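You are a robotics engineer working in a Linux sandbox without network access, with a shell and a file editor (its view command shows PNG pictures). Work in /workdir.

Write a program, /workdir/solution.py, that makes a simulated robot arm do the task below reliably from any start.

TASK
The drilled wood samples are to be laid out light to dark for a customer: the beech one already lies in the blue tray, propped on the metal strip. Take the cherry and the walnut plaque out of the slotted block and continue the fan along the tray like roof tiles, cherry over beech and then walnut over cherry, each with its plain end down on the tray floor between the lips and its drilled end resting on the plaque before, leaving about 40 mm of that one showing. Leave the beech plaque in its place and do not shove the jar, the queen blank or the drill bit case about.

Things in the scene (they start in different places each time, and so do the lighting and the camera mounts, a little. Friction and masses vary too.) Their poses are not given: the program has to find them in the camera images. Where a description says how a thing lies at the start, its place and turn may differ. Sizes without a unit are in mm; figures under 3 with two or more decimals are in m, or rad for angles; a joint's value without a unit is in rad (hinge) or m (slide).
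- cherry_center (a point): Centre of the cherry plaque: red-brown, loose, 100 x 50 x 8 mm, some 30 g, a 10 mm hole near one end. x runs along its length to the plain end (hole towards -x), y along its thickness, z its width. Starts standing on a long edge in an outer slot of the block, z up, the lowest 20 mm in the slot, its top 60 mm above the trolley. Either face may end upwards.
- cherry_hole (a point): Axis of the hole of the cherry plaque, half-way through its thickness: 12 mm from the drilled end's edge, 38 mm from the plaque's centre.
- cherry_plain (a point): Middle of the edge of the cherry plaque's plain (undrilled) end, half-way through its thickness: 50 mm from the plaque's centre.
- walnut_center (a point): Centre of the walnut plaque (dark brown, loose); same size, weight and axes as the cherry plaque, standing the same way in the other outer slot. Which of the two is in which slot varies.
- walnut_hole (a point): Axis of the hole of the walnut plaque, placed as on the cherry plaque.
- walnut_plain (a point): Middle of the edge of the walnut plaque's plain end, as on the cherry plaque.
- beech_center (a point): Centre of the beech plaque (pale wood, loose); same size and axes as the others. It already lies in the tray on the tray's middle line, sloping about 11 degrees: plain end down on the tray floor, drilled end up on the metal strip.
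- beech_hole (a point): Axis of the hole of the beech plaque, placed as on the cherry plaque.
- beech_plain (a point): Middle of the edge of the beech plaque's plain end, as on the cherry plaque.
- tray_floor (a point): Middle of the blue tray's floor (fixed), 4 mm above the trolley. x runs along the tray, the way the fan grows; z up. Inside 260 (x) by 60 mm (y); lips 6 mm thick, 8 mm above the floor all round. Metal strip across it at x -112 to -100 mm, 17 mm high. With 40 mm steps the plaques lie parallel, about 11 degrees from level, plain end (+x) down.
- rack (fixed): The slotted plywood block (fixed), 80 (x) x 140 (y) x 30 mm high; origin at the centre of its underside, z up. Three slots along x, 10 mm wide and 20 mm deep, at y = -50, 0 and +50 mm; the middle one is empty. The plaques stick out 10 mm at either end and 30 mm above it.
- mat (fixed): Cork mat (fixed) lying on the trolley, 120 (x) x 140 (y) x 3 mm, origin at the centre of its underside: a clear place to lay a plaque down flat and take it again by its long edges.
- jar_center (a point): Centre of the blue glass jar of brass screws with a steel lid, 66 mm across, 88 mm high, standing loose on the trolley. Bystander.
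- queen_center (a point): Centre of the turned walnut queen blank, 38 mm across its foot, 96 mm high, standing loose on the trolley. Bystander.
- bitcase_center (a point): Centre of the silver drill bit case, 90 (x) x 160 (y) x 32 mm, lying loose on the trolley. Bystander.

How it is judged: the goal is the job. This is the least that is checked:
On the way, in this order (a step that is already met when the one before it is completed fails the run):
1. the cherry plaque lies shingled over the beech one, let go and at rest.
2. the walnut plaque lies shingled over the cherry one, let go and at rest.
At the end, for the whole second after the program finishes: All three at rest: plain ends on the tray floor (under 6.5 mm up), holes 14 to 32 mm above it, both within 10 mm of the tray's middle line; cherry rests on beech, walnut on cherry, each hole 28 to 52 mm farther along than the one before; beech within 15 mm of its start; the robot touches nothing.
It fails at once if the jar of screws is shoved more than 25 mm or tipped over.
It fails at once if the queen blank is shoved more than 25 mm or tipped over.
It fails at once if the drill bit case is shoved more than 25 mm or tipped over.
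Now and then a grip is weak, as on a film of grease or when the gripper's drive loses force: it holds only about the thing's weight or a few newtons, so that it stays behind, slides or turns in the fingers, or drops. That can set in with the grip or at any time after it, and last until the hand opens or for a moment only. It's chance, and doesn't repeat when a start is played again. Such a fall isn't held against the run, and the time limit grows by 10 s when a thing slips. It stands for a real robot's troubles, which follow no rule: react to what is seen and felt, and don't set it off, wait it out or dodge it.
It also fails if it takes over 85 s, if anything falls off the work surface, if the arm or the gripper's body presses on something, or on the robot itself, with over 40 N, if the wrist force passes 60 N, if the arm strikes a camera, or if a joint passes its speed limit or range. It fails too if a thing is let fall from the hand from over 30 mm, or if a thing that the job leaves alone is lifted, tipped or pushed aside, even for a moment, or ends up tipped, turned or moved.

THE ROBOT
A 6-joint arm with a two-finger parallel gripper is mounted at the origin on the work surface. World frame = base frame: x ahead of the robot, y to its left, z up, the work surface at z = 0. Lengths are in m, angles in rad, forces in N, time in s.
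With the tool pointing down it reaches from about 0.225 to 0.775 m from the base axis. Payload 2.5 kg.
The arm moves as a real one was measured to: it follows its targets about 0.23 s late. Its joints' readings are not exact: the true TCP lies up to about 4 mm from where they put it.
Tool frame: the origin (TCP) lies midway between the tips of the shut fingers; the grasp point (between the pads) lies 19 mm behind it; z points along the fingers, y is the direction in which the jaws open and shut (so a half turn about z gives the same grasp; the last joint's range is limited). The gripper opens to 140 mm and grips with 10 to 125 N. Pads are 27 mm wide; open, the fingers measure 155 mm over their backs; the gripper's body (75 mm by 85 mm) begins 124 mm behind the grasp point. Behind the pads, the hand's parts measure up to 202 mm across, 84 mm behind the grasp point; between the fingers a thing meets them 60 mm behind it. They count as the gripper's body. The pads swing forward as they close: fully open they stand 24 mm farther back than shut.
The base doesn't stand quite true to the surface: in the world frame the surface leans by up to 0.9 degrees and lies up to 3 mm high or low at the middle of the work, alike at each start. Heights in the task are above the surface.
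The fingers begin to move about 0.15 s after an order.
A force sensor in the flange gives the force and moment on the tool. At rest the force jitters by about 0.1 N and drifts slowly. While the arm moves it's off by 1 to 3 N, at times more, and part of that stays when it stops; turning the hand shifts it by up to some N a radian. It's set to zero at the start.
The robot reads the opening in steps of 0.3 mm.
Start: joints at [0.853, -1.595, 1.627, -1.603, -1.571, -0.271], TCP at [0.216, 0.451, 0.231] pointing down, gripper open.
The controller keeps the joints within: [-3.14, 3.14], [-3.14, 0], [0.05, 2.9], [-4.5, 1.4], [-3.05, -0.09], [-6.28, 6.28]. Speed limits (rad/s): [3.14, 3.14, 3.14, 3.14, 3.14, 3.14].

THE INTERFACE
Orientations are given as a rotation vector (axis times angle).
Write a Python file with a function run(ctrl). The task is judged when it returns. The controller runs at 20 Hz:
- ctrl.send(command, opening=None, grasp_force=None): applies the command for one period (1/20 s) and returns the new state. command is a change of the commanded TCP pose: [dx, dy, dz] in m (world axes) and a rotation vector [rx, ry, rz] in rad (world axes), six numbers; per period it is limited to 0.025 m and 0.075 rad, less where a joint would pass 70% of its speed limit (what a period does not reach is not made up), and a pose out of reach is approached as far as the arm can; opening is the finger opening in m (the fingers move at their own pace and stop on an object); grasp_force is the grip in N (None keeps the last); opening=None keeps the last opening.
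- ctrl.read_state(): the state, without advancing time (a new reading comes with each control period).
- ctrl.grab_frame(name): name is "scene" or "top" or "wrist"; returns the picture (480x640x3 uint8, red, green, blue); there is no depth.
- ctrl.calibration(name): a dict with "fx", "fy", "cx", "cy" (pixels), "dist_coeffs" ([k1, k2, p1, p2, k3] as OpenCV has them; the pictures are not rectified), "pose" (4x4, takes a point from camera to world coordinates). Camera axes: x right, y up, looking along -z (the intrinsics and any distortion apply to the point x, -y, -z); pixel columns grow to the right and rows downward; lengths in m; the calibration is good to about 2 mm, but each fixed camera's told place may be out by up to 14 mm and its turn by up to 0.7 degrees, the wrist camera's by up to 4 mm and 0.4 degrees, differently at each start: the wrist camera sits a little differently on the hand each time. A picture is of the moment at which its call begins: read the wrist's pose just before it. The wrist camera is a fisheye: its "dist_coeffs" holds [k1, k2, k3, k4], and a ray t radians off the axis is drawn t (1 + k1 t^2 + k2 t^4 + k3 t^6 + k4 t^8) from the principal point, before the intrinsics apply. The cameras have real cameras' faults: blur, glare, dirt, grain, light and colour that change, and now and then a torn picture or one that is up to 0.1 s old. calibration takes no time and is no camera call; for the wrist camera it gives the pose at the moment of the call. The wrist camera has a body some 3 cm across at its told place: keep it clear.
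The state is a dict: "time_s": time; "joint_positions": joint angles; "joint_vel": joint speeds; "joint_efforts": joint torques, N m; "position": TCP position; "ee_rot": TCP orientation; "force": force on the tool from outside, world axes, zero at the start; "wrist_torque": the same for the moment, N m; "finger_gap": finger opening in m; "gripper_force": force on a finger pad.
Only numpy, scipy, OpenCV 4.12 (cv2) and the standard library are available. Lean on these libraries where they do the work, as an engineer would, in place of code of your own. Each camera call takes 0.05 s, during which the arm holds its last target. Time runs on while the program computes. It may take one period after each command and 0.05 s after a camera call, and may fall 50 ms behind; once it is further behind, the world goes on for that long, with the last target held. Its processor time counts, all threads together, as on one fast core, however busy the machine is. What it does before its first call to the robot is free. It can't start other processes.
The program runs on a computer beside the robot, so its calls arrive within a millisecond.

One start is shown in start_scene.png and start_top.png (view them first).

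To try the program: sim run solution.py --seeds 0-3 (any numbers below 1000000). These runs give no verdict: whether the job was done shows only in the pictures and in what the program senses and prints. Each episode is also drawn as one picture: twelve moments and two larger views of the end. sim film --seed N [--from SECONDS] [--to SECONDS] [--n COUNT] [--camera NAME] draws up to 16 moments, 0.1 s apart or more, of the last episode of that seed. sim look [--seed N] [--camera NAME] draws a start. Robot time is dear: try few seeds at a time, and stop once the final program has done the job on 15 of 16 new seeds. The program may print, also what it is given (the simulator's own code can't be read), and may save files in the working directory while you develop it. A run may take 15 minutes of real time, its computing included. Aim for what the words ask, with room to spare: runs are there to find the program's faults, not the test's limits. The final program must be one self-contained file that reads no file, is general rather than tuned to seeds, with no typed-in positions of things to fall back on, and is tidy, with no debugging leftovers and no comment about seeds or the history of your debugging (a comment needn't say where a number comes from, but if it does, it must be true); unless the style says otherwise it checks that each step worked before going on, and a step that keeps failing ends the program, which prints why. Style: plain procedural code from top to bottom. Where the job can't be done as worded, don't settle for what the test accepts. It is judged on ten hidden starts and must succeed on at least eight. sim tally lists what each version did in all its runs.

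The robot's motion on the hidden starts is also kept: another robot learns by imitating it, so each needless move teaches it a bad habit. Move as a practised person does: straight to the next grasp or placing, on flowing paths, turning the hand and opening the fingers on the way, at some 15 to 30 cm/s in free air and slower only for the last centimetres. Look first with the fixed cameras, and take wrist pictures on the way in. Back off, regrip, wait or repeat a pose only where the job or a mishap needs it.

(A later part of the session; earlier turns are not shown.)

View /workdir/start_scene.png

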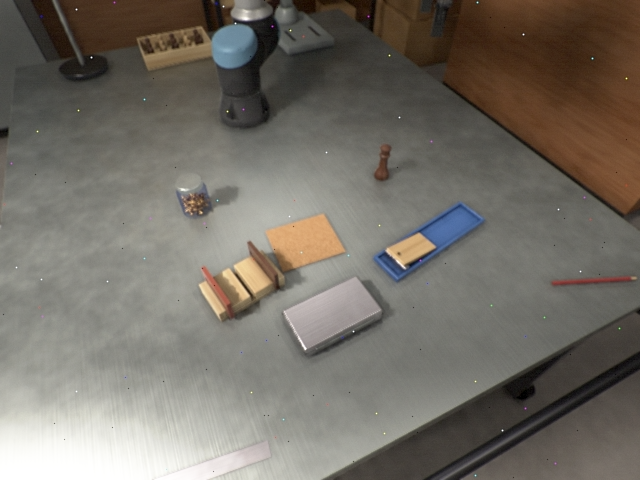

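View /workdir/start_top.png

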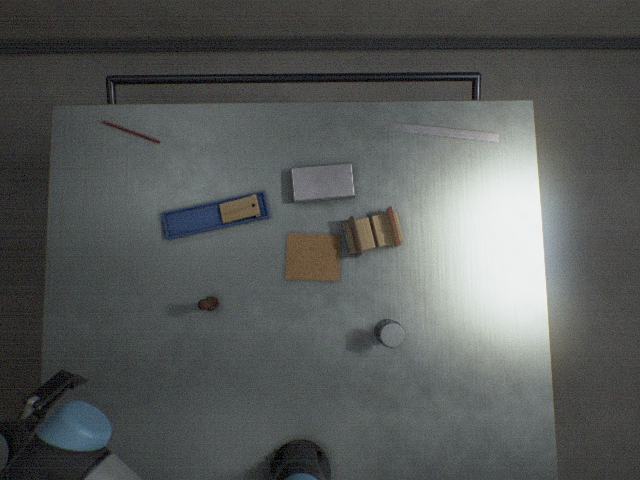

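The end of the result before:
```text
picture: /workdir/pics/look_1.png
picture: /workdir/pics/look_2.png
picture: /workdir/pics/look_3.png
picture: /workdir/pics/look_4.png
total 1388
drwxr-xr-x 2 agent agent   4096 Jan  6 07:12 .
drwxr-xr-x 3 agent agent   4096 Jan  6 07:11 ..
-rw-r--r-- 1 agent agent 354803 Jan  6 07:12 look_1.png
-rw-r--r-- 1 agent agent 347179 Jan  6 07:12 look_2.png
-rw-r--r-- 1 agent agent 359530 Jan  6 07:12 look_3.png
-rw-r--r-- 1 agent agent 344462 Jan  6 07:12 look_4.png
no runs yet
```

```bash
cd /workdir; python3 -c "
import cv2,numpy as np
I=[cv2.imread(f'pics/look_{i}.png') for i in (1,2,3,4)]
print([i.shape for i in I])
cv2.imwrite('m.png',np.vstack([np.hstack(I[:2]),np.hstack(I[2:])]))"
```

View /workdir/m.png

```text
[(480, 640, 3), (480, 640, 3), (480, 640, 3), (480, 640, 3)]
```

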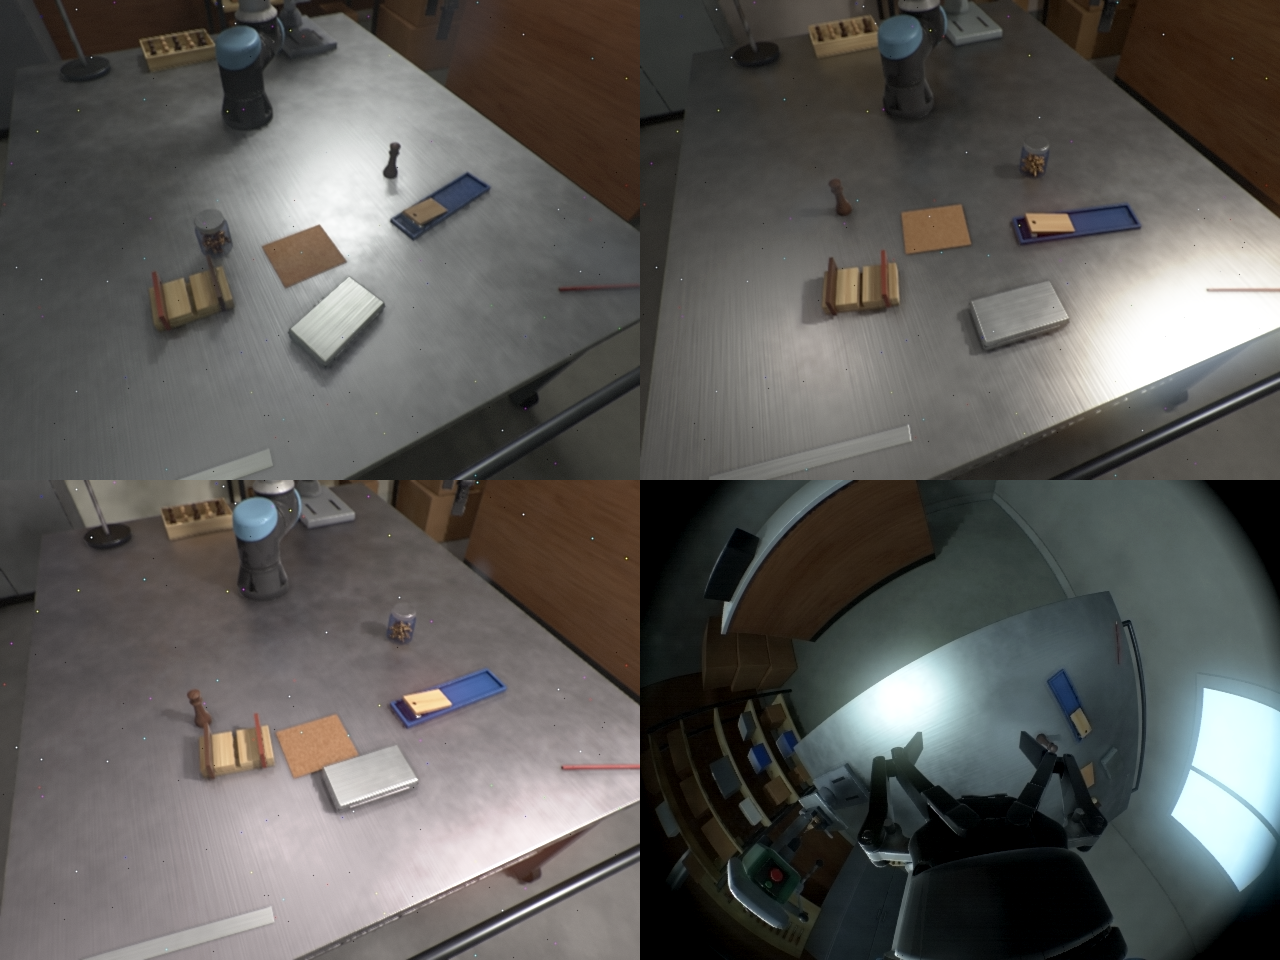

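```bash
cd /workdir; mkdir -p data dev; cat > dev/snap.py <<'E'
import pickle, time, os, numpy as np
def run(ctrl):
    d={'state':ctrl.read_state()}
    for n in ('top','scene','wrist'):
        d[n+'_cal']=ctrl.calibration(n)
        d[n]=[ctrl.grab_frame(n) for _ in range(3)]
    k=len([f for f in os.listdir('/workdir/data') if f.startswith('snap')])
    name=f'/workdir/data/snap_{time.time_ns()}.pkl'
    pickle.dump(d,open(name,'wb'))
    print(name)
E
time sim run dev/snap.py --seeds 0-11; ls data pics
```

```text
seed 0: ran (1.75 s)
  peaks (forces smoothed over 0.04 s; joint_speed as a share of its limit): {'wrist_N': 0.02, 'joint_speed': 0.0}
  printed:
    /workdir/data/snap_1799219678983272449.pkl
seed 1: ran (1.75 s)
  peaks (forces smoothed over 0.04 s; joint_speed as a share of its limit): {'wrist_N': 0.02, 'joint_speed': 0.0}
  printed:
    /workdir/data/snap_1799219673152038660.pkl
seed 2: ran (1.75 s)
  peaks (forces smoothed over 0.04 s; joint_speed as a share of its limit): {'wrist_N': 0.02, 'joint_speed': 0.0}
  printed:
    /workdir/data/snap_1799219672058650965.pkl
seed 3: ran (1.75 s)
  peaks (forces smoothed over 0.04 s; joint_speed as a share of its limit): {'wrist_N': 0.02, 'joint_speed': 0.0}
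  printed:
    /workdir/data/snap_1799219672358268564.pkl
seed 4: ran (1.75 s)
  peaks (forces smoothed over 0.04 s; joint_speed as a share of its limit): {'wrist_N': 0.02, 'joint_speed': 0.0}
  printed:
    /workdir/data/snap_1799219703203091014.pkl
seed 5: ran (1.75 s)
  peaks (forces smoothed over 0.04 s; joint_speed as a share of its limit): {'wrist_N': 0.02, 'joint_speed': 0.0}
  printed:
    /workdir/data/snap_1799219697996719649.pkl
seed 6: ran (1.75 s)
  peaks (forces smoothed over 0.04 s; joint_speed as a share of its limit): {'wrist_N': 0.02, 'joint_speed': 0.0}
  printed:
    /workdir/data/snap_1799219704190553222.pkl
seed 7: ran (1.75 s)
  peaks (forces smoothed over 0.04 s; joint_speed as a share of its limit): {'wrist_N': 0.02, 'joint_speed': 0.0}
  printed:
    /workdir/data/snap_1799219710889560822.pkl
seed 8: ran (1.75 s)
  peaks (forces smoothed over 0.04 s; joint_speed as a share of its limit): {'wrist_N': 0.02, 'joint_speed': 0.0}
  printed:
    /workdir/data/snap_1799219721476644577.pkl
seed 9: ran (1.75 s)
  peaks (forces smoothed over 0.04 s; joint_speed as a share of its limit): {'wrist_N': 0.02, 'joint_speed': 0.0}
  printed:
    /workdir/data/snap_1799219725821446458.pkl
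seed 10: ran (1.75 s)
  peaks (forces smoothed over 0.04 s; joint_speed as a share of its limit): {'wrist_N': 0.02, 'joint_speed': 0.0}
  printed:
    /workdir/data/snap_1799219726443841373.pkl
seed 11: ran (1.75 s)
  peaks (forces smoothed over 0.04 s; joint_speed as a share of its limit): {'wrist_N': 0.02, 'joint_speed': 0.0}
  printed:
    /workdir/data/snap_1799219734292164942.pkl
12 run
data:
snap_1799219672058650965.pkl
snap_1799219672358268564.pkl
snap_1799219673152038660.pkl
snap_1799219678983272449.pkl
snap_1799219697996719649.pkl
snap_1799219703203091014.pkl
snap_1799219704190553222.pkl
snap_1799219710889560822.pkl
snap_1799219721476644577.pkl
snap_1799219725821446458.pkl
snap_1799219726443841373.pkl
snap_1799219734292164942.pkl

pics:
look_1.png
look_2.png
look_3.png
look_4.png

real	1m35.583s
user	0m0.078s
sys	0m0.048s
```

```bash
cd /workdir/data; i=0; for n in 678983272449 673152038660 672058650965 672358268564 703203091014 697996719649 704190553222 710889560822 721476644577 725821446458 726443841373 734292164942; do mv snap_1799219$n.pkl s$i.pkl; i=$((i+1)); done; cd ..
python3 -c "
import pickle,numpy as np,cv2
from scipy.spatial.transform import Rotation as R
np.set_printoptions(precision=4,suppress=True,linewidth=150)
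for s in (0,1,2):
    d=pickle.load(open(f'data/s{s}.pkl','rb'))
    if s==0: print(d['state'])
    for n in ('top','scene','wrist'): print(n,d[n+'_cal'])
    st=d['state'];T=np.eye(4);T[:3,:3]=R.from_rotvec(st['ee_rot']).as_matrix();T[:3,3]=st['position']
    print(T);print(np.linalg.inv(T)@np.array(d['wrist_cal']['pose']))
ims=[]
for s in range(12):
    d=pickle.load(open(f'data/s{s}.pkl','rb'))
    im=d['top'][0][120:380,120:480,::-1]
    ims.append(cv2.resize(im,None,fx=1.4,fy=1.4))
cv2.imwrite('m.png',np.vstack([np.hstack(ims[i:i+3]) for i in range(0,12,3)]))
"
```

View /workdir/m.png

```text
{'time_s': 0.0, 'joint_positions': array([ 0.8527, -1.5945,  1.6272, -1.6035, -1.5708, -0.2713]), 'joint_vel': array([ 0.0015, -0.0012, -0.0038, -0.0009, -0.0037,  0.0002]), 'joint_efforts': array([  0.273 , -22.4245, -23.701 ,  -2.6618,   0.0158,   0.0104]), 'position': array([0.216 , 0.4509, 0.2312]), 'ee_rot': array([2.6584, 1.6741, 0.    ]), 'force': array([0., 0., 0.]), 'wrist_torque': array([-0.    , -0.0006,  0.0004]), 'gripper_force': 0.0, 'finger_gap': 0.139885}
top {'fx': 461.06, 'fy': 460.9133333333333, 'cx': 322.09999999999997, 'cy': 239.18666666666664, 'dist_coeffs': array([ 0.0076, -0.0499, -0.0001, -0.0005,  0.0331]), 'pose': array([[-0.0131,  0.9948, -0.1007,  0.4614],
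       [-0.9999, -0.0122,  0.0095, -0.044 ],
       [ 0.0082,  0.1008,  0.9949,  1.1996],
       [ 0.    ,  0.    ,  0.    ,  1.    ]])}
scene {'fx': 391.31, 'fy': 390.74, 'cx': 316.67, 'cy': 237.13, 'dist_coeffs': array([-0.0538,  0.0624,  0.0001,  0.0006, -0.0206]), 'pose': array([[ 0.373 , -0.7268,  0.5768,  1.0143],
       [ 0.9278,  0.2895, -0.2352, -0.2278],
       [ 0.004 ,  0.6229,  0.7823,  0.6814],
       [ 0.    ,  0.    ,  0.    ,  1.    ]])}
wrist {'fx': 152.5, 'fy': 152.2, 'cx': 320.5, 'cy': 237.15, 'dist_coeffs': array([ 0.1013, -0.0175,  0.    ,  0.    ]), 'pose': array([[ 0.9019,  0.4192,  0.1043,  0.2345],
       [-0.432 ,  0.8746,  0.2202,  0.5338],
       [ 0.0011, -0.2437,  0.9699,  0.4546],
       [ 0.    ,  0.    ,  0.    ,  1.    ]])}
[[ 0.4321  0.9018  0.      0.216 ]
 [ 0.9018 -0.4321  0.      0.4509]
 [ 0.      0.     -1.      0.2312]
 [ 0.      0.      0.      1.    ]]
[[ 0.0001  0.9699  0.2437  0.0827]
 [ 1.      0.0001 -0.001  -0.0192]
 [-0.001   0.2437 -0.9699 -0.2234]
 [ 0.      0.      0.      1.    ]]
top {'fx': 461.06, 'fy': 460.9133333333333, 'cx': 322.09999999999997, 'cy': 239.18666666666664, 'dist_coeffs': array([ 0.0076, -0.0499, -0.0001, -0.0005,  0.0331]), 'pose': array([[-0.0198,  0.9936, -0.1109,  0.4339],
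       [-0.9998, -0.0198,  0.0009, -0.0303],
       [-0.0013,  0.1109,  0.9938,  1.2139],
       [ 0.    ,  0.    ,  0.    ,  1.    ]])}
scene {'fx': 391.31, 'fy': 390.74, 'cx': 316.67, 'cy': 237.13, 'dist_coeffs': array([-0.0538,  0.0624,  0.0001,  0.0006, -0.0206]), 'pose': array([[ 0.4164, -0.6923,  0.5894,  1.021 ],
       [ 0.9092,  0.3113, -0.2767, -0.2472],
       [ 0.0081,  0.651 ,  0.759 ,  0.6356],
       [ 0.    ,  0.    ,  0.    ,  1.    ]])}
wrist {'fx': 152.5, 'fy': 152.2, 'cx': 320.5, 'cy': 237.15, 'dist_coeffs': array([ 0.1013, -0.0175,  0.    ,  0.    ]), 'pose': array([[ 0.9019,  0.4192,  0.1043,  0.2345],
       [-0.432 ,  0.8746,  0.2202,  0.5338],
       [ 0.0011, -0.2437,  0.9699,  0.4546],
       [ 0.    ,  0.    ,  0.    ,  1.    ]])}
[[ 0.4321  0.9018  0.      0.216 ]
 [ 0.9018 -0.4321  0.      0.4509]
 [ 0.      0.     -1.      0.2312]
 [ 0.      0.      0.      1.    ]]
[[ 0.0001  0.9699  0.2437  0.0827]
 [ 1.      0.0001 -0.001  -0.0192]
 [-0.001   0.2437 -0.9699 -0.2234]
 [ 0.      0.      0.      1.    ]]
top {'fx': 461.06, 'fy': 460.9133333333333, 'cx': 322.09999999999997, 'cy': 239.18666666666664, 'dist_coeffs': array([ 0.0076, -0.0499, -0.0001, -0.0005,  0.0331]), 'pose': array([[ 0.013 ,  0.9939, -0.1097,  0.4522],
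       [-0.9994,  0.0164,  0.0295, -0.0171],
       [ 0.0311,  0.1092,  0.9935,  1.2283],
       [ 0.    ,  0.    ,  0.    ,  1.    ]])}
scene {'fx': 391.31, 'fy': 390.74, 'cx': 316.67, 'cy': 237.13, 'dist_coeffs': array([-0.0538,  0.0624,  0.0001,  0.0006, -0.0206]), 'pose': array([[ 0.352 , -0.7284,  0.5878,  1.0312],
       [ 0.9359,  0.2815, -0.2117, -0.2153],
       [-0.0113,  0.6247,  0.7808,  0.6593],
       [ 0.    ,  0.    ,  0.    ,  1.    ]])}
wrist {'fx': 152.5, 'fy': 152.2, 'cx': 320.5, 'cy': 237.15, 'dist_coeffs': array([ 0.1013, -0.0175,  0.    ,  0.    ]), 'pose': array([[ 0.9019,  0.4192,  0.1043,  0.2345],
       [-0.432 ,  0.8746,  0.2202,  0.5338],
       [ 0.0011, -0.2437,  0.9699,  0.4546],
       [ 0.    ,  0.    ,  0.    ,  1.    ]])}
[[ 0.4321  0.9018  0.      0.216 ]
 [ 0.9018 -0.4321  0.      0.4509]
 [ 0.      0.     -1.      0.2312]
 [ 0.      0.      0.      1.    ]]
[[ 0.0001  0.9699  0.2437  0.0827]
 [ 1.      0.0001 -0.001  -0.0192]
 [-0.001   0.2437 -0.9699 -0.2234]
 [ 0.      0.      0.      1.    ]]
```

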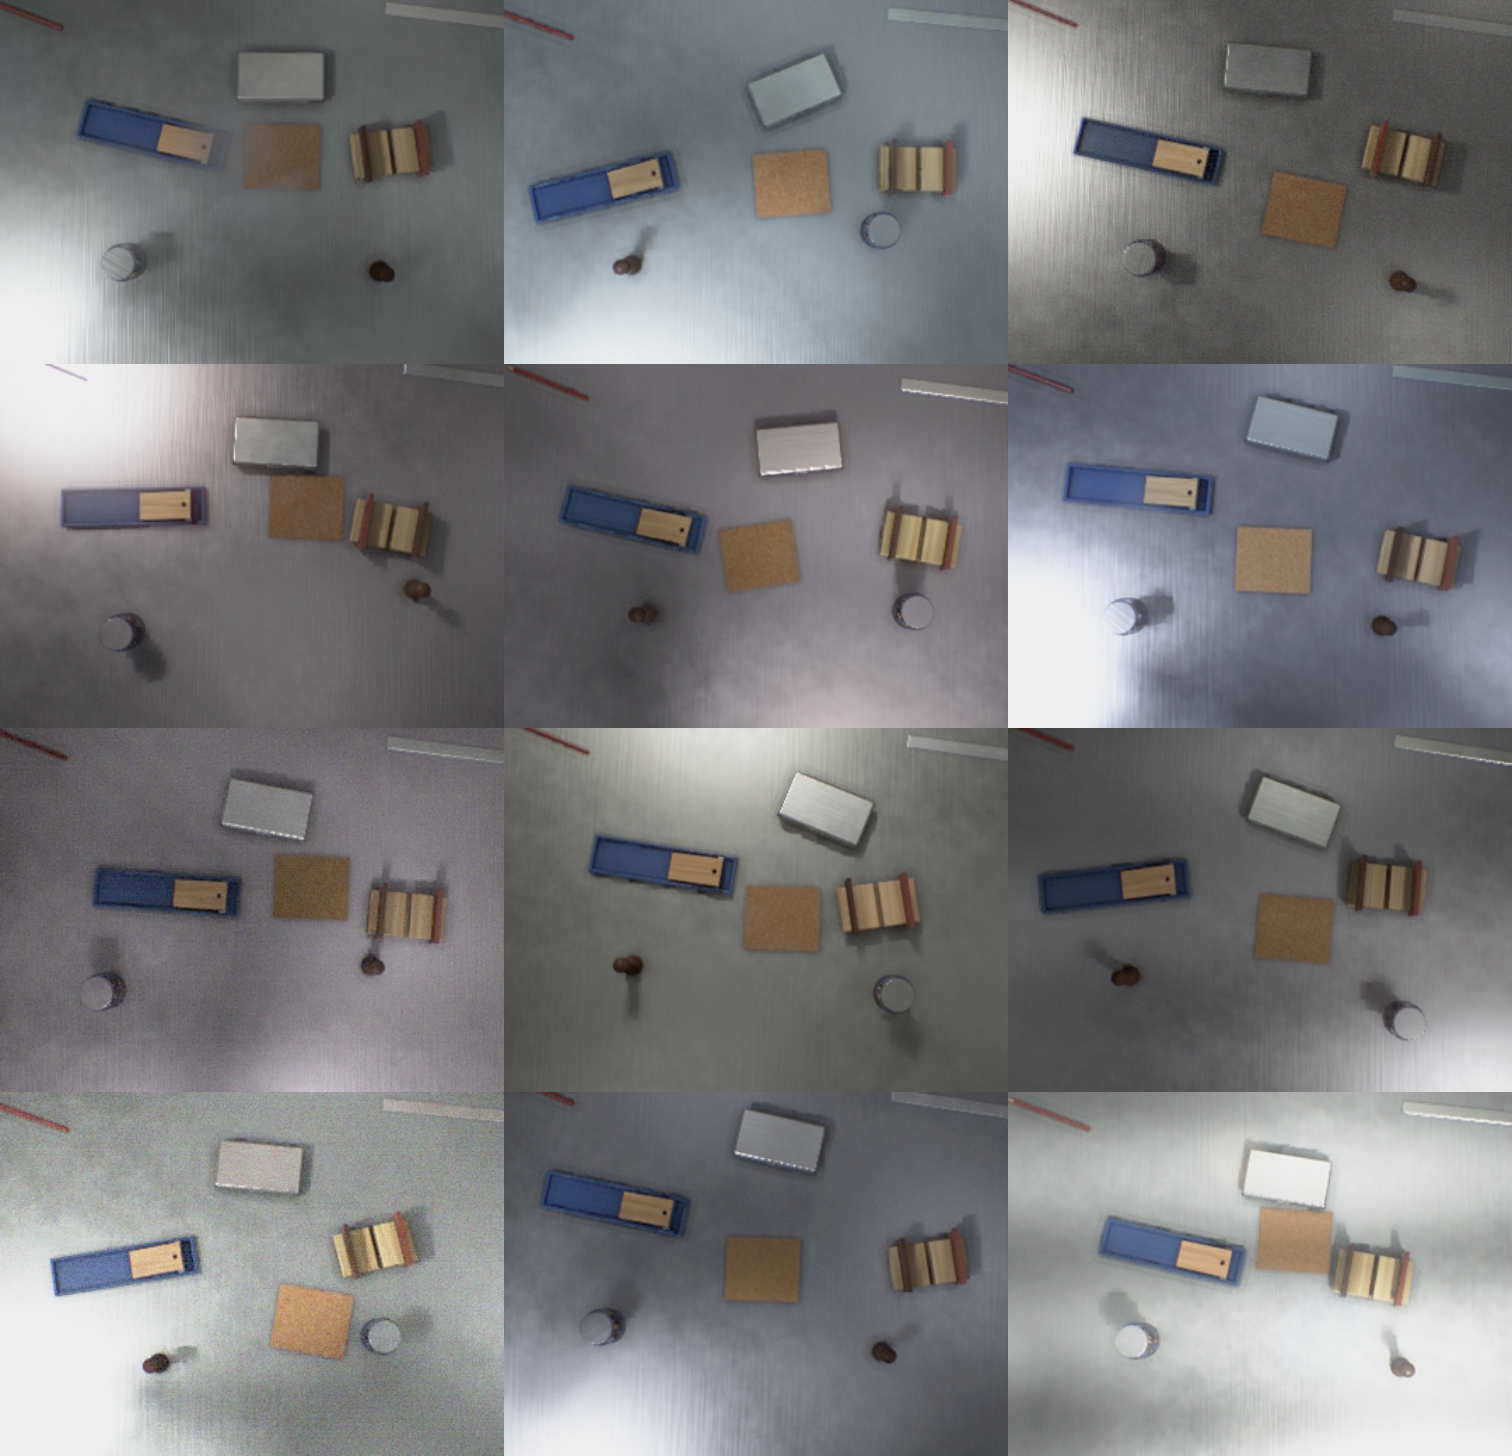

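```bash
cd /workdir; cat > dev/lib0.py <<'E'
import pickle,numpy as np,cv2
from scipy.spatial.transform import Rotation as Rot
np.set_printoptions(precision=4,suppress=True,linewidth=170)
def project(cal,pts,pose=None):
    T=np.asarray(cal['pose'] if pose is None else pose)
    p=((pts-T[:3,3])@T[:3,:3])*[1,-1,-1]
    k=np.asarray(cal['dist_coeffs'])
    if len(k)==4:
        r=np.hypot(p[...,0],p[...,1])+1e-12;t=np.arctan2(r,p[...,2]);t2=t*t
        s=t*(1+t2*(k[0]+t2*(k[1]+t2*(k[2]+t2*k[3]))))/r
        x,y=p[...,0]*s,p[...,1]*s
    else:
        x,y=p[...,0]/p[...,2],p[...,1]/p[...,2];r2=x*x+y*y
        s=1+r2*(k[0]+r2*(k[1]+r2*k[4]))
        x,y=x*s+2*k[2]*x*y+k[3]*(r2+2*x*x),y*s+k[2]*(r2+2*y*y)+2*k[3]*x*y
    return np.stack([cal['fx']*x+cal['cx'],cal['fy']*y+cal['cy']],-1)
def ortho(im,cal,z,res=.002,x=(.2,.85),y=(-.5,.5)):
    X,Y=np.meshgrid(np.arange(x[1],x[0],-res),np.arange(y[1],y[0],-res),indexing='ij')
    uv=project(cal,np.stack([X,Y,0*X+z],-1)).astype(np.float32)
    return cv2.remap(im,uv,None,cv2.INTER_LINEAR)
def load(s): return pickle.load(open(f'/workdir/data/s{s}.pkl','rb'))
E
python3 -c "
import sys;sys.path.insert(0,'dev')
from lib0 import *
ims=[ortho(load(s)['scene'][0],load(s)['scene_cal'],0.02) for s in range(12)]
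cv2.imwrite('m.png',np.vstack([np.hstack(ims[i:i+3]) for i in range(0,12,3)])[...,::-1])
ims=[cv2.resize(load(s)['wrist'][0][200:400,200:460],None,fx=2.5,fy=2.5,interpolation=cv2.INTER_CUBIC) for s in range(6)]
cv2.imwrite('m2.png',np.vstack([np.hstack(ims[i:i+3]) for i in range(0,6,3)])[...,::-1])
"
```

View /workdir/m.png

View /workdir/m2.png

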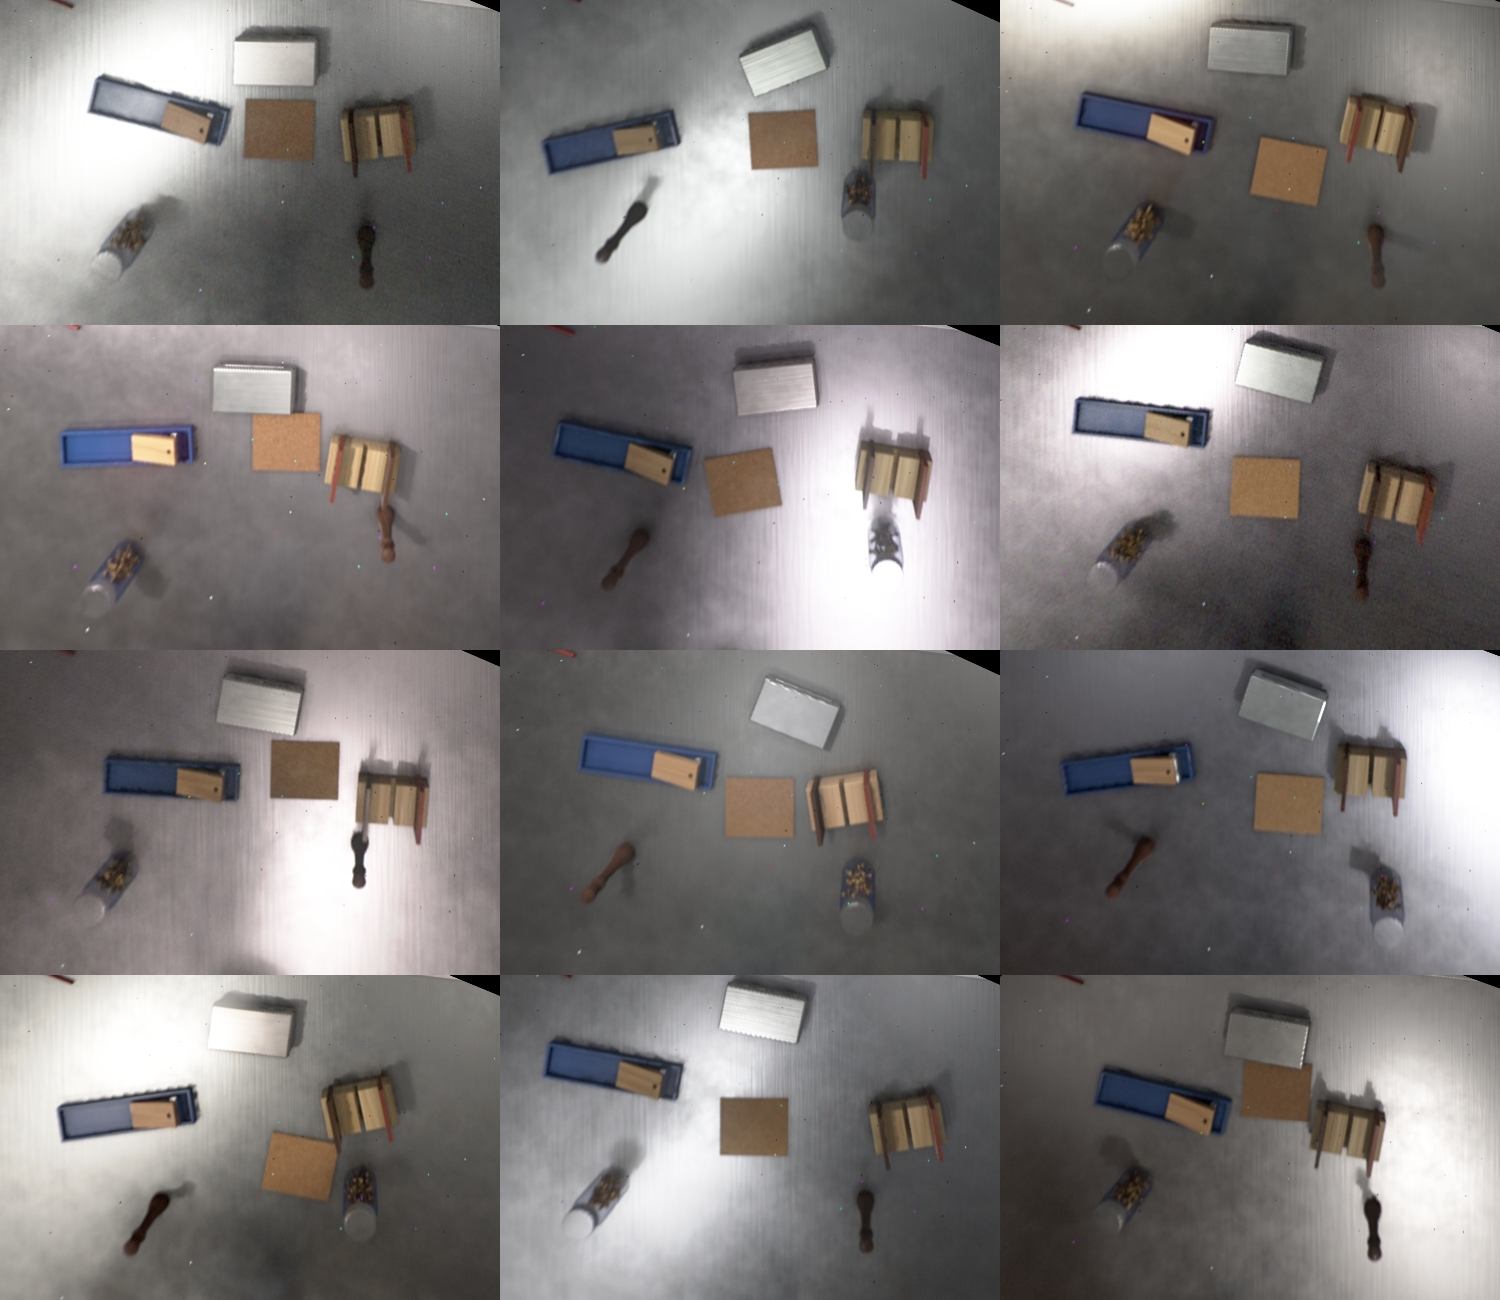

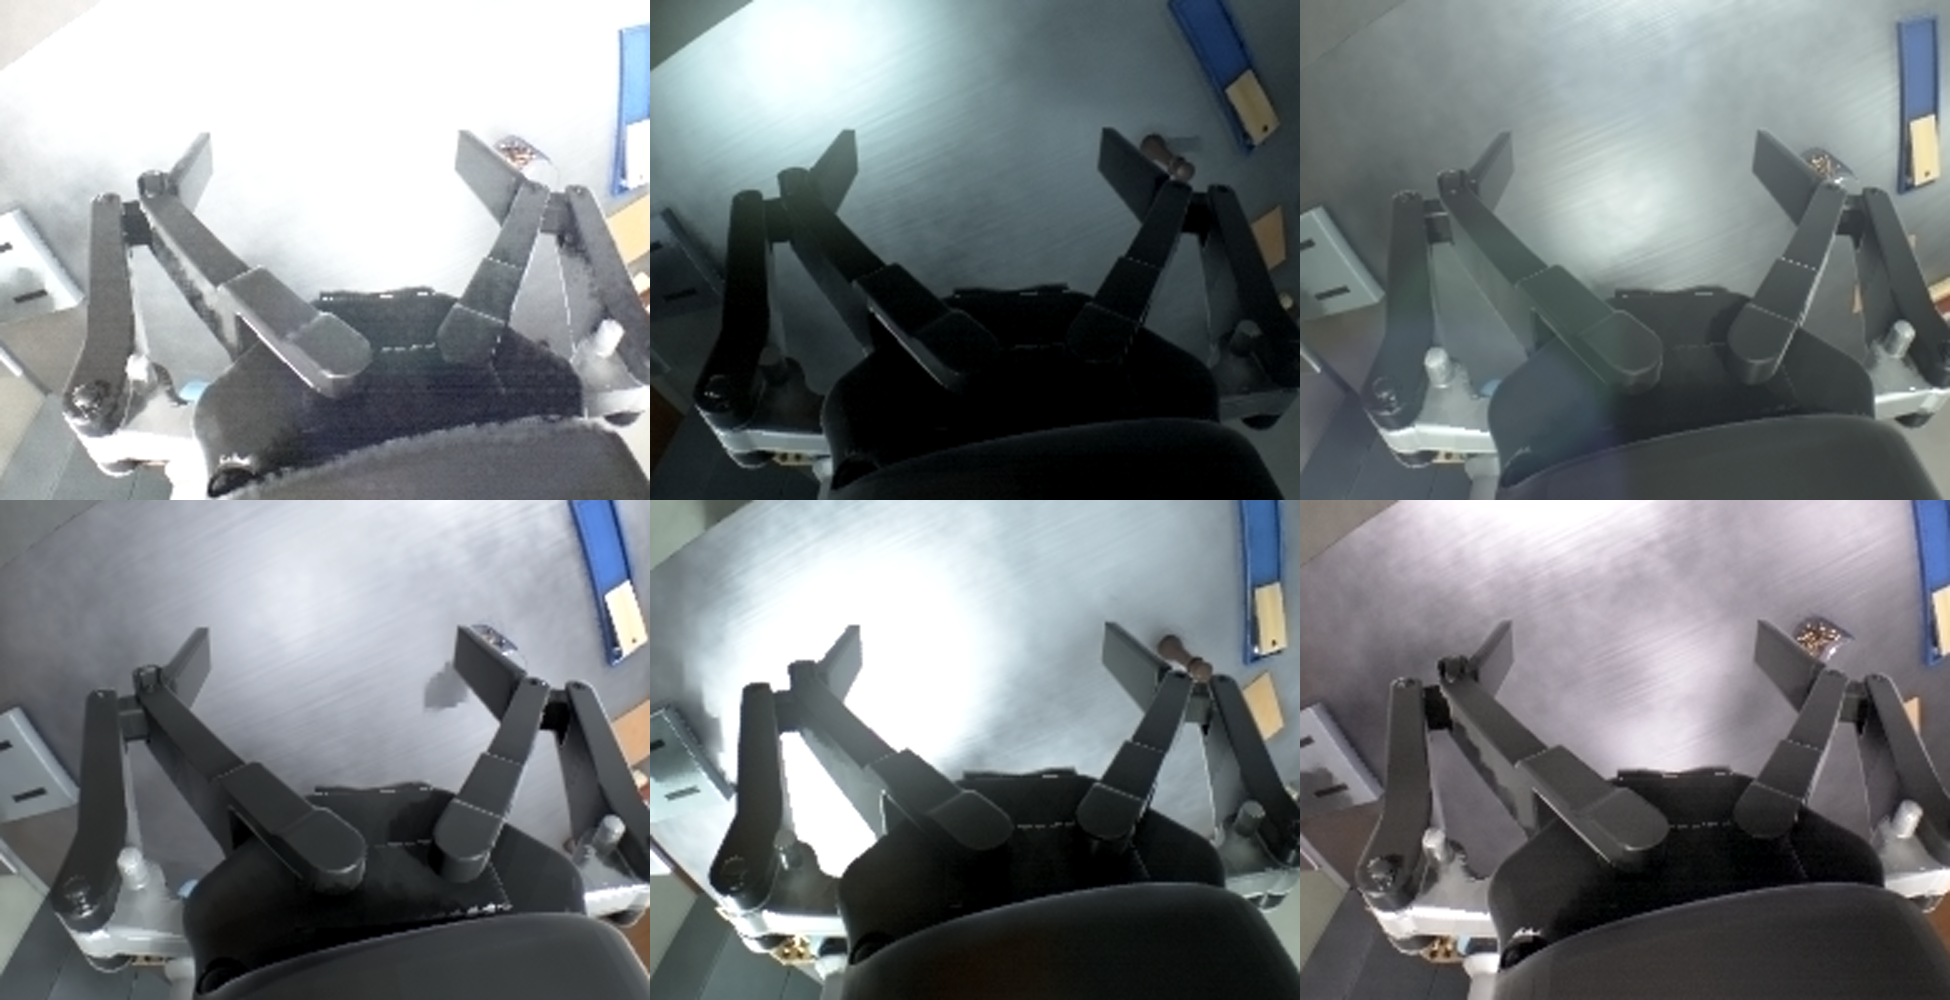

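```bash
cd /workdir; cat > dev/coarse.py <<'E'
import sys;sys.path.insert(0,'/workdir/dev')
from lib0 import *
import time
from scipy import ndimage
CELL=0.003
AREA_X=np.arange(0.15,0.87,CELL);AREA_Y=np.arange(-0.52,0.54,CELL)
def table_maps(image,cal,height):
    X,Y=np.meshgrid(AREA_X,AREA_Y)
    uv=project(cal,np.stack([X,Y,np.full_like(X,height)],-1)).astype(np.float32)
    flat=cv2.remap(cv2.GaussianBlur(image,(0,0),0.6),uv,None,cv2.INTER_LINEAR,borderMode=cv2.BORDER_REPLICATE)
    log=np.log(flat+10)
    small=cv2.resize(flat,None,fx=.25,fy=.25,interpolation=cv2.INTER_AREA).astype(np.uint8)
    ground=cv2.resize(cv2.medianBlur(small,25),flat.shape[1::-1])
    rel=log-np.log(ground+np.float32(10))
    g=cv2.Sobel(log,-1,1,0,scale=1/8)+1j*cv2.Sobel(log,-1,0,1,scale=1/8)
    e=(g*g).mean(2)/((abs(g)**2).mean(2)+0.03**2)
    return np.tanh((rel[...,0]-rel[...,2])/0.4),rel.mean(2),np.dstack([e.real,e.imag]).astype(np.float32)
def stamp(shape,yaw,reach):
    n=int(reach/CELL);a=np.arange(-n,n+1)*CELL
    X,Y=np.meshgrid(a,a);c,s=np.cos(yaw),np.sin(yaw)
    return shape(c*X+s*Y,c*Y-s*X).astype(np.float32)
def rect(x,y,hx,hy): return np.clip(0.5+np.minimum(hx-abs(x),hy-abs(y))/CELL,0,1)
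def corr(m,t): return cv2.filter2D(m,-1,t,borderType=cv2.BORDER_CONSTANT)
def outline(edges,t):
    t=cv2.GaussianBlur(t,(0,0),0.7)
    g=cv2.Sobel(t,-1,1,0)+1j*cv2.Sobel(t,-1,0,1)
    e=g*g/(abs(g)**2).sum()
    return corr(edges[...,0],e.real)+corr(edges[...,1],e.imag)
def contrast(m,t):
    ring=cv2.dilate(t,np.ones((9,9)))-t
    return corr(m,t/t.sum()-ring/ring.sum())
def best(score,yaws,free):
    S=np.array([score(y)*free for y in yaws]);k,j,i=np.unravel_index(S.argmax(),S.shape)
    return np.array([AREA_X[i],AREA_Y[j],yaws[k]]),S.max()
def survey(image,cal):
    X,Y=np.meshgrid(AREA_X,AREA_Y)
    free=(np.hypot(X,Y)>0.2)*np.float32(1)
    def take(p,hx,hy):
        c,s=np.cos(p[2]),np.sin(p[2]);x,y=X-p[0],Y-p[1]
        return 1-rect(c*x+s*y,c*y-s*x,hx,hy).astype(np.float32)
    half=np.radians(np.arange(-90,90,5.))
    out={}
    warm,light,edges=table_maps(image,cal,0.008)
    def tray(yaw):
        t=stamp(lambda x,y:rect(x,y,.136,.036),yaw,.155);b=stamp(lambda x,y:rect(x+.062,y,.049,.025),yaw,.155)
        return corr(warm,(2*b-t)/t.sum())
    out['tray']=best(tray,np.r_[half,half+np.pi],free);free*=take(out['tray'][0],.15,.05)
    busy=np.hypot(*edges.transpose(2,0,1))
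    def mat(yaw):
        t=stamp(lambda x,y:rect(x,y,.06,.07),yaw,.11)
        return contrast(warm-busy*0.7,t)
    out['mat']=best(mat,half,free);free*=take(out['mat'][0],.08,.09)
    warm,light,edges=table_maps(image,cal,0.032)
    def rack(yaw):
        t=stamp(lambda x,y:rect(x,y,.04,.07),yaw,.1)
        s=stamp(lambda x,y:rect(x,y,.04,.07)-rect(x,y,.04,.005)-rect(x,abs(y)-.05,.04,.005),yaw,.1)
        return contrast(warm,t)+outline(edges,s)
    out['rack']=best(rack,half,free);free*=take(out['rack'][0],.06,.085)
    out['case']=best(lambda yaw:outline(edges,stamp(lambda x,y:rect(x,y,.045,.08),yaw,.1)),half,free);free*=take(out['case'][0],.06,.095)
    disc=lambda r:stamp(lambda x,y:np.clip(.5+(r-np.hypot(x,y))/CELL,0,1),0,r+.015)
    warm,light,edges=table_maps(image,cal,0.045)
    out['queen']=best(lambda _:contrast(warm-light,disc(.018)),[0],free);free*=take(out['queen'][0],.04,.04)
    warm,light,edges=table_maps(image,cal,0.085)
    out['jar']=best(lambda _:outline(edges,disc(.032)),[0],free)
    return out
if __name__=='__main__':
    ims=[]
    for s in range(12):
        d=load(s);im=np.median(d['top'],0).astype(np.float32);t=time.process_time()
        o=survey(im,d['top_cal']);print(s,round(time.process_time()-t,2),{k:(np.round(v[0],3).tolist(),round(float(v[1]),2)) for k,v in o.items()})
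        v=cv2.resize(im,None,fx=1.5,fy=1.5).astype(np.uint8)
        for k,(hx,hy,z) in dict(tray=(.136,.036,.008),mat=(.06,.07,.003),rack=(.04,.07,.03),case=(.045,.08,.032),queen=(.019,.019,.045),jar=(.033,.033,.085)).items():
            p=o[k][0];P=Rot.from_euler('z',p[2]).apply([[hx,0,z],[hx,hy,z],[-hx,hy,z],[-hx,-hy,z],[hx,-hy,z],[hx,0,z],[0,0,z]])+[p[0],p[1],0]
            cv2.polylines(v,[np.int32((project(d['top_cal'],P)+.17)*1.5*16)],False,(0,255,0),1,cv2.LINE_AA,4)
        ims.append(v[190:560,190:710])
    cv2.imwrite('m.png',np.vstack([np.hstack(ims[i:i+3]) for i in range(0,12,3)])[...,::-1])
E
python3 dev/coarse.py
```

View /workdir/m.png

```text
0 9.83 {'tray': ([0.645, 0.188, 1.309], 0.65), 'mat': ([0.603, -0.055, 0.0], 0.8), 'rack': ([0.606, -0.253, 0.087], 1.25), 'case': ([0.75, -0.052, 0.0], 0.86), 'queen': ([0.39, -0.223, 0.0], 1.37), 'jar': ([0.414, 0.233, 0.0], 0.46)}
1 8.11 {'tray': ([0.537, 0.314, 1.833], 0.76), 'mat': ([0.54, -0.04, 0.087], 1.07), 'rack': ([0.558, -0.271, -0.087], 1.29), 'case': ([0.711, -0.049, 0.349], 0.76), 'queen': ([0.396, 0.251, 0.0], 0.98), 'jar': ([0.447, -0.187, 0.0], 0.66)}
2 9.25 {'tray': ([0.612, 0.218, 1.396], 0.64), 'mat': ([0.507, -0.079, -0.175], 1.02), 'rack': ([0.612, -0.265, -0.262], 1.23), 'case': ([0.771, -0.004, -0.087], 0.83), 'queen': ([0.378, -0.253, 0.0], 1.03), 'jar': ([0.417, 0.197, 0.0], 0.49)}
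3 9.86 {'tray': ([0.597, 0.251, 1.658], 0.44), 'mat': ([0.606, -0.079, 0.0], 1.0), 'rack': ([0.57, -0.235, -0.175], 1.29), 'case': ([0.723, -0.016, 0.0], 0.77), 'queen': ([0.453, -0.28, 0.0], 0.88), 'jar': ([0.369, 0.236, 0.0], 0.48)}
4 9.95 {'tray': ([0.597, 0.26, 1.309], 0.75), 'mat': ([0.528, 0.02, 0.175], 1.01), 'rack': ([0.558, -0.28, -0.175], 1.36), 'case': ([0.726, -0.052, 0.087], 0.81), 'queen': ([0.42, 0.23, 0.0], 0.71), 'jar': ([0.426, -0.25, 0.0], 0.59)}
5 7.78 {'tray': ([0.651, 0.233, 1.484], 0.68), 'mat': ([0.513, -0.019, -0.087], 1.03), 'rack': ([0.507, -0.283, -0.262], 1.28), 'case': ([0.756, -0.058, -0.262], 0.8), 'queen': ([0.39, -0.211, 0.0], 1.13), 'jar': ([0.42, 0.23, 0.0], 0.41)}
6 7.42 {'tray': ([0.582, 0.158, 1.484], 0.74), 'mat': ([0.594, -0.112, 0.0], 0.97), 'rack': ([0.543, -0.289, -0.087], 1.29), 'case': ([0.735, -0.028, -0.175], 0.84), 'queen': ([0.45, -0.22, 0.0], 1.16), 'jar': ([0.402, 0.242, 0.0], 0.5)}
7 8.2 {'tray': ([0.624, 0.203, 1.484], 0.74), 'mat': ([0.531, -0.025, 0.0], 1.05), 'rack': ([0.558, -0.199, 0.175], 1.43), 'case': ([0.735, -0.094, -0.349], 0.8), 'queen': ([0.435, 0.239, 0.0], 1.3), 'jar': ([0.402, -0.217, 0.0], 0.65)}
8 7.05 {'tray': ([0.585, 0.263, 1.745], 0.74), 'mat': ([0.513, -0.076, -0.087], 1.05), 'rack': ([0.594, -0.244, -0.087], 1.26), 'case': ([0.729, -0.07, -0.349], 0.8), 'queen': ([0.42, 0.224, 0.0], 1.13), 'jar': ([0.357, -0.262, 0.0], 0.46)}
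9 7.35 {'tray': ([0.588, 0.257, 1.745], 0.69), 'mat': ([0.474, -0.094, -0.175], 1.01), 'rack': ([0.606, -0.217, 0.175], 1.26), 'case': ([0.765, -0.004, -0.087], 0.75), 'queen': ([0.408, 0.188, 0.0], 1.15), 'jar': ([0.444, -0.208, 0.0], 0.64)}
10 7.95 {'tray': ([0.651, 0.275, 1.396], 0.79), 'mat': ([0.531, -0.01, 0.0], 1.12), 'rack': ([0.549, -0.319, 0.175], 1.31), 'case': ([0.771, -0.037, -0.175], 0.85), 'queen': ([0.384, -0.235, 0.0], 1.12), 'jar': ([0.423, 0.257, 0.0], 0.47)}
11 7.73 {'tray': ([0.582, 0.194, 1.309], 0.7), 'mat': ([0.603, -0.04, -0.087], 0.96), 'rack': ([0.531, -0.187, -0.175], 1.12), 'case': ([0.717, -0.028, -0.175], 0.77), 'queen': ([0.363, -0.232, 0.0], 0.54), 'jar': ([0.414, 0.23, 0.0], 0.51)}
```

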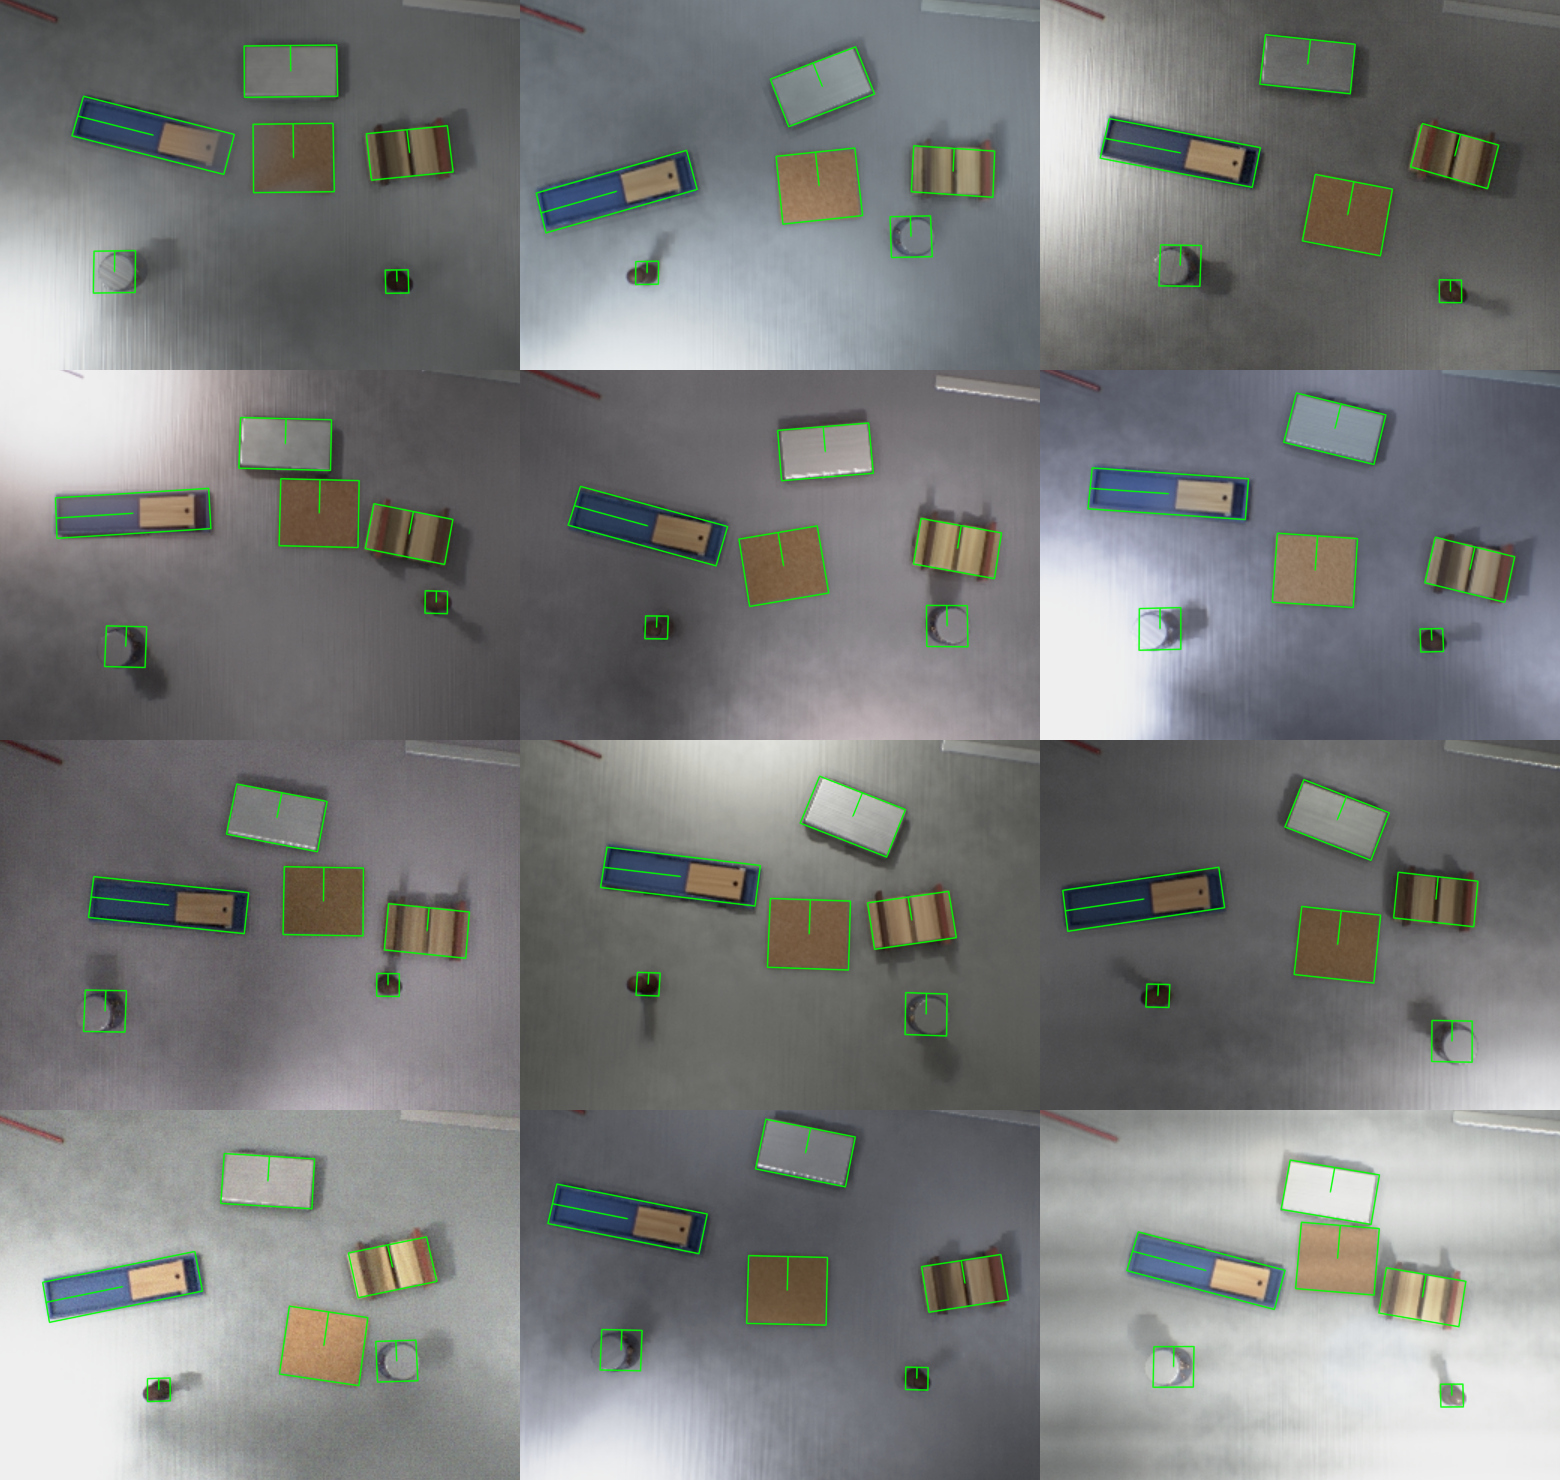

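```bash
cd /workdir; cat > dev/t.py <<'E'
import numpy as np,cv2,time
from scipy import fft,signal
cv2.setNumThreads(1)
m=np.random.rand(354,240).astype(np.float32);t=np.random.rand(67,67).astype(np.float32)
def T(f,n=20):
    a=time.process_time()
    for i in range(n):f()
    return round((time.process_time()-a)/n*1000,2)
print(T(lambda:cv2.filter2D(m,-1,t)),T(lambda:cv2.matchTemplate(m,t,cv2.TM_CCORR)),T(lambda:signal.fftconvolve(m,t,'same')),T(lambda:fft.rfft2(m,(360,240))))
m3=np.random.rand(354,240,3).astype(np.float32);t3=np.random.rand(67,67,3).astype(np.float32)
print(T(lambda:cv2.matchTemplate(m3,t3,cv2.TM_CCORR)))
E
python3 dev/t.py; env | grep -i thread
cat > dev/c1.py <<'E'
import sys,pickle,time,numpy as np
from scipy.spatial.transform import Rotation as Rot
RACK={0:[0.606,-0.253,0.087],1:[0.558,-0.271,-0.087],2:[0.612,-0.265,-0.262],3:[0.57,-0.235,-0.175],4:[0.558,-0.28,-0.175],5:[0.507,-0.283,-0.262]}
TRAY={0:[0.645,0.188,1.309],1:[0.537,0.314,1.833],2:[0.612,0.218,1.396],3:[0.597,0.251,1.658],4:[0.597,0.26,1.309],5:[0.651,0.233,1.484]}
def run(ctrl):
    c=ctrl.calibration('top')['pose']
    seed=[s for s in RACK if np.allclose(pickle.load(open(f'/workdir/data/s{s}.pkl','rb'))['top_cal']['pose'],c)][0]
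    t=time.process_time();import cv2
    m=np.random.rand(354,240).astype(np.float32)
    for i in range(10): cv2.matchTemplate(m,m[:67,:67],cv2.TM_CCORR)
    print('seed',seed,time.process_time()-t,ctrl.read_state()['time_s'],cv2.getNumThreads())
    st=ctrl.read_state();P=[np.array(st['position']),Rot.from_rotvec(st['ee_rot'])];log=[];shots=[]
    def shot(tag):
        s=ctrl.read_state();c=ctrl.calibration('wrist');shots.append((tag,s,c,ctrl.grab_frame('wrist')))
    def go(p,R,T,op=None,every=0):
        p0,R0=P;w=(R*R0.inv()).as_rotvec();n=int(T*20)
        for i in range(1,n+1):
            u=i/n;u=u*u*(3-2*u);q=p0+(p-p0)*u;Q=Rot.from_rotvec(w*u)*R0
            s=ctrl.send(np.r_[q-P[0],(Q*P[1].inv()).as_rotvec()],opening=op);P[:]=q,Q;log.append((q,Q.as_rotvec(),s))
            if every and i%every==0: shot('move')
    def rest(tag):
        for i in range(8): s=ctrl.send(np.zeros(6));log.append((P[0],P[1].as_rotvec(),s))
        shot(tag)
    def hand(yaw,tilt): return Rot.from_euler('z',yaw)*Rot.from_euler('y',tilt)*Rot.from_euler('x',np.pi)
    rx,ry,ra=RACK[seed];Rr=Rot.from_euler('z',ra);c=np.array([rx,ry,0])
    shot('start')
    go(c+Rr.apply([0,.28,.15]),hand(ra+.6,.2),2.5,every=8);rest('far')
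    go(c+Rr.apply([0,.16,.12]),hand(ra+np.pi/2,.6),1.3,every=8);rest('mid')
    go(c+Rr.apply([0,.085,.085]),hand(ra+np.pi/2,.75),1.,op=.12);rest('near')
    go(c+Rr.apply([0,-.015,.09]),hand(ra+np.pi/2,.75),1.);rest('near2')
    go(c+Rr.apply([0,-.05,.13]),hand(ra,0),1.8,op=.1);rest('above')
    go(c+Rr.apply([0,-.085,.085]),hand(ra-np.pi/2,.75),1.8,op=.12);rest('back')
    tx,ty,ta=TRAY[seed]
    go(np.array([rx,0,.15]),hand(0,0),2.,op=.05);rest('mat')
    go(np.array([tx,ty,0])+Rot.from_euler('z',ta).apply([-.02,0.01,.075]),hand(ta-np.pi/2,-.7),1.8,op=.1);rest('tray')
    pickle.dump((log,shots),open(f'/workdir/data/c{seed}.pkl','wb'))
E
sim run dev/c1.py --seeds 0-3
```

```text
37.26 2.44 7.01 0.64
63.34
seed 0: ran (18.67 s, 0.07 s of it while the program computed)
  peaks (forces smoothed over 0.04 s; joint_speed as a share of its limit): {'wrist_N': 1.09, 'joint_speed': 0.34}
  printed:
    seed 0 0.05545171800000004 0.0 1
seed 1: ran (18.6 s)
  peaks (forces smoothed over 0.04 s; joint_speed as a share of its limit): {'wrist_N': 1.13, 'joint_speed': 0.37}
  printed:
    seed 1 0.07584171299999998 0.0 1
seed 2: ran (18.6 s)
  peaks (forces smoothed over 0.04 s; joint_speed as a share of its limit): {'wrist_N': 1.3, 'joint_speed': 0.35}
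  printed:
    seed 2 0.07579523799999999 0.0 1
seed 3: ran (18.65 s, 0.05 s of it while the program computed)
  peaks (forces smoothed over 0.04 s; joint_speed as a share of its limit): {'wrist_N': 1.15, 'joint_speed': 0.36}
  printed:
    seed 3 0.05221562400000013 0.05 1
seed 0 drawn, picture: /workdir/pics/film_16_0.png
seed 1 drawn, picture: /workdir/pics/film_16_1.png
seed 2 drawn, picture: /workdir/pics/film_16_2.png
seed 3 drawn, picture: /workdir/pics/film_16_3.png
4 run
```

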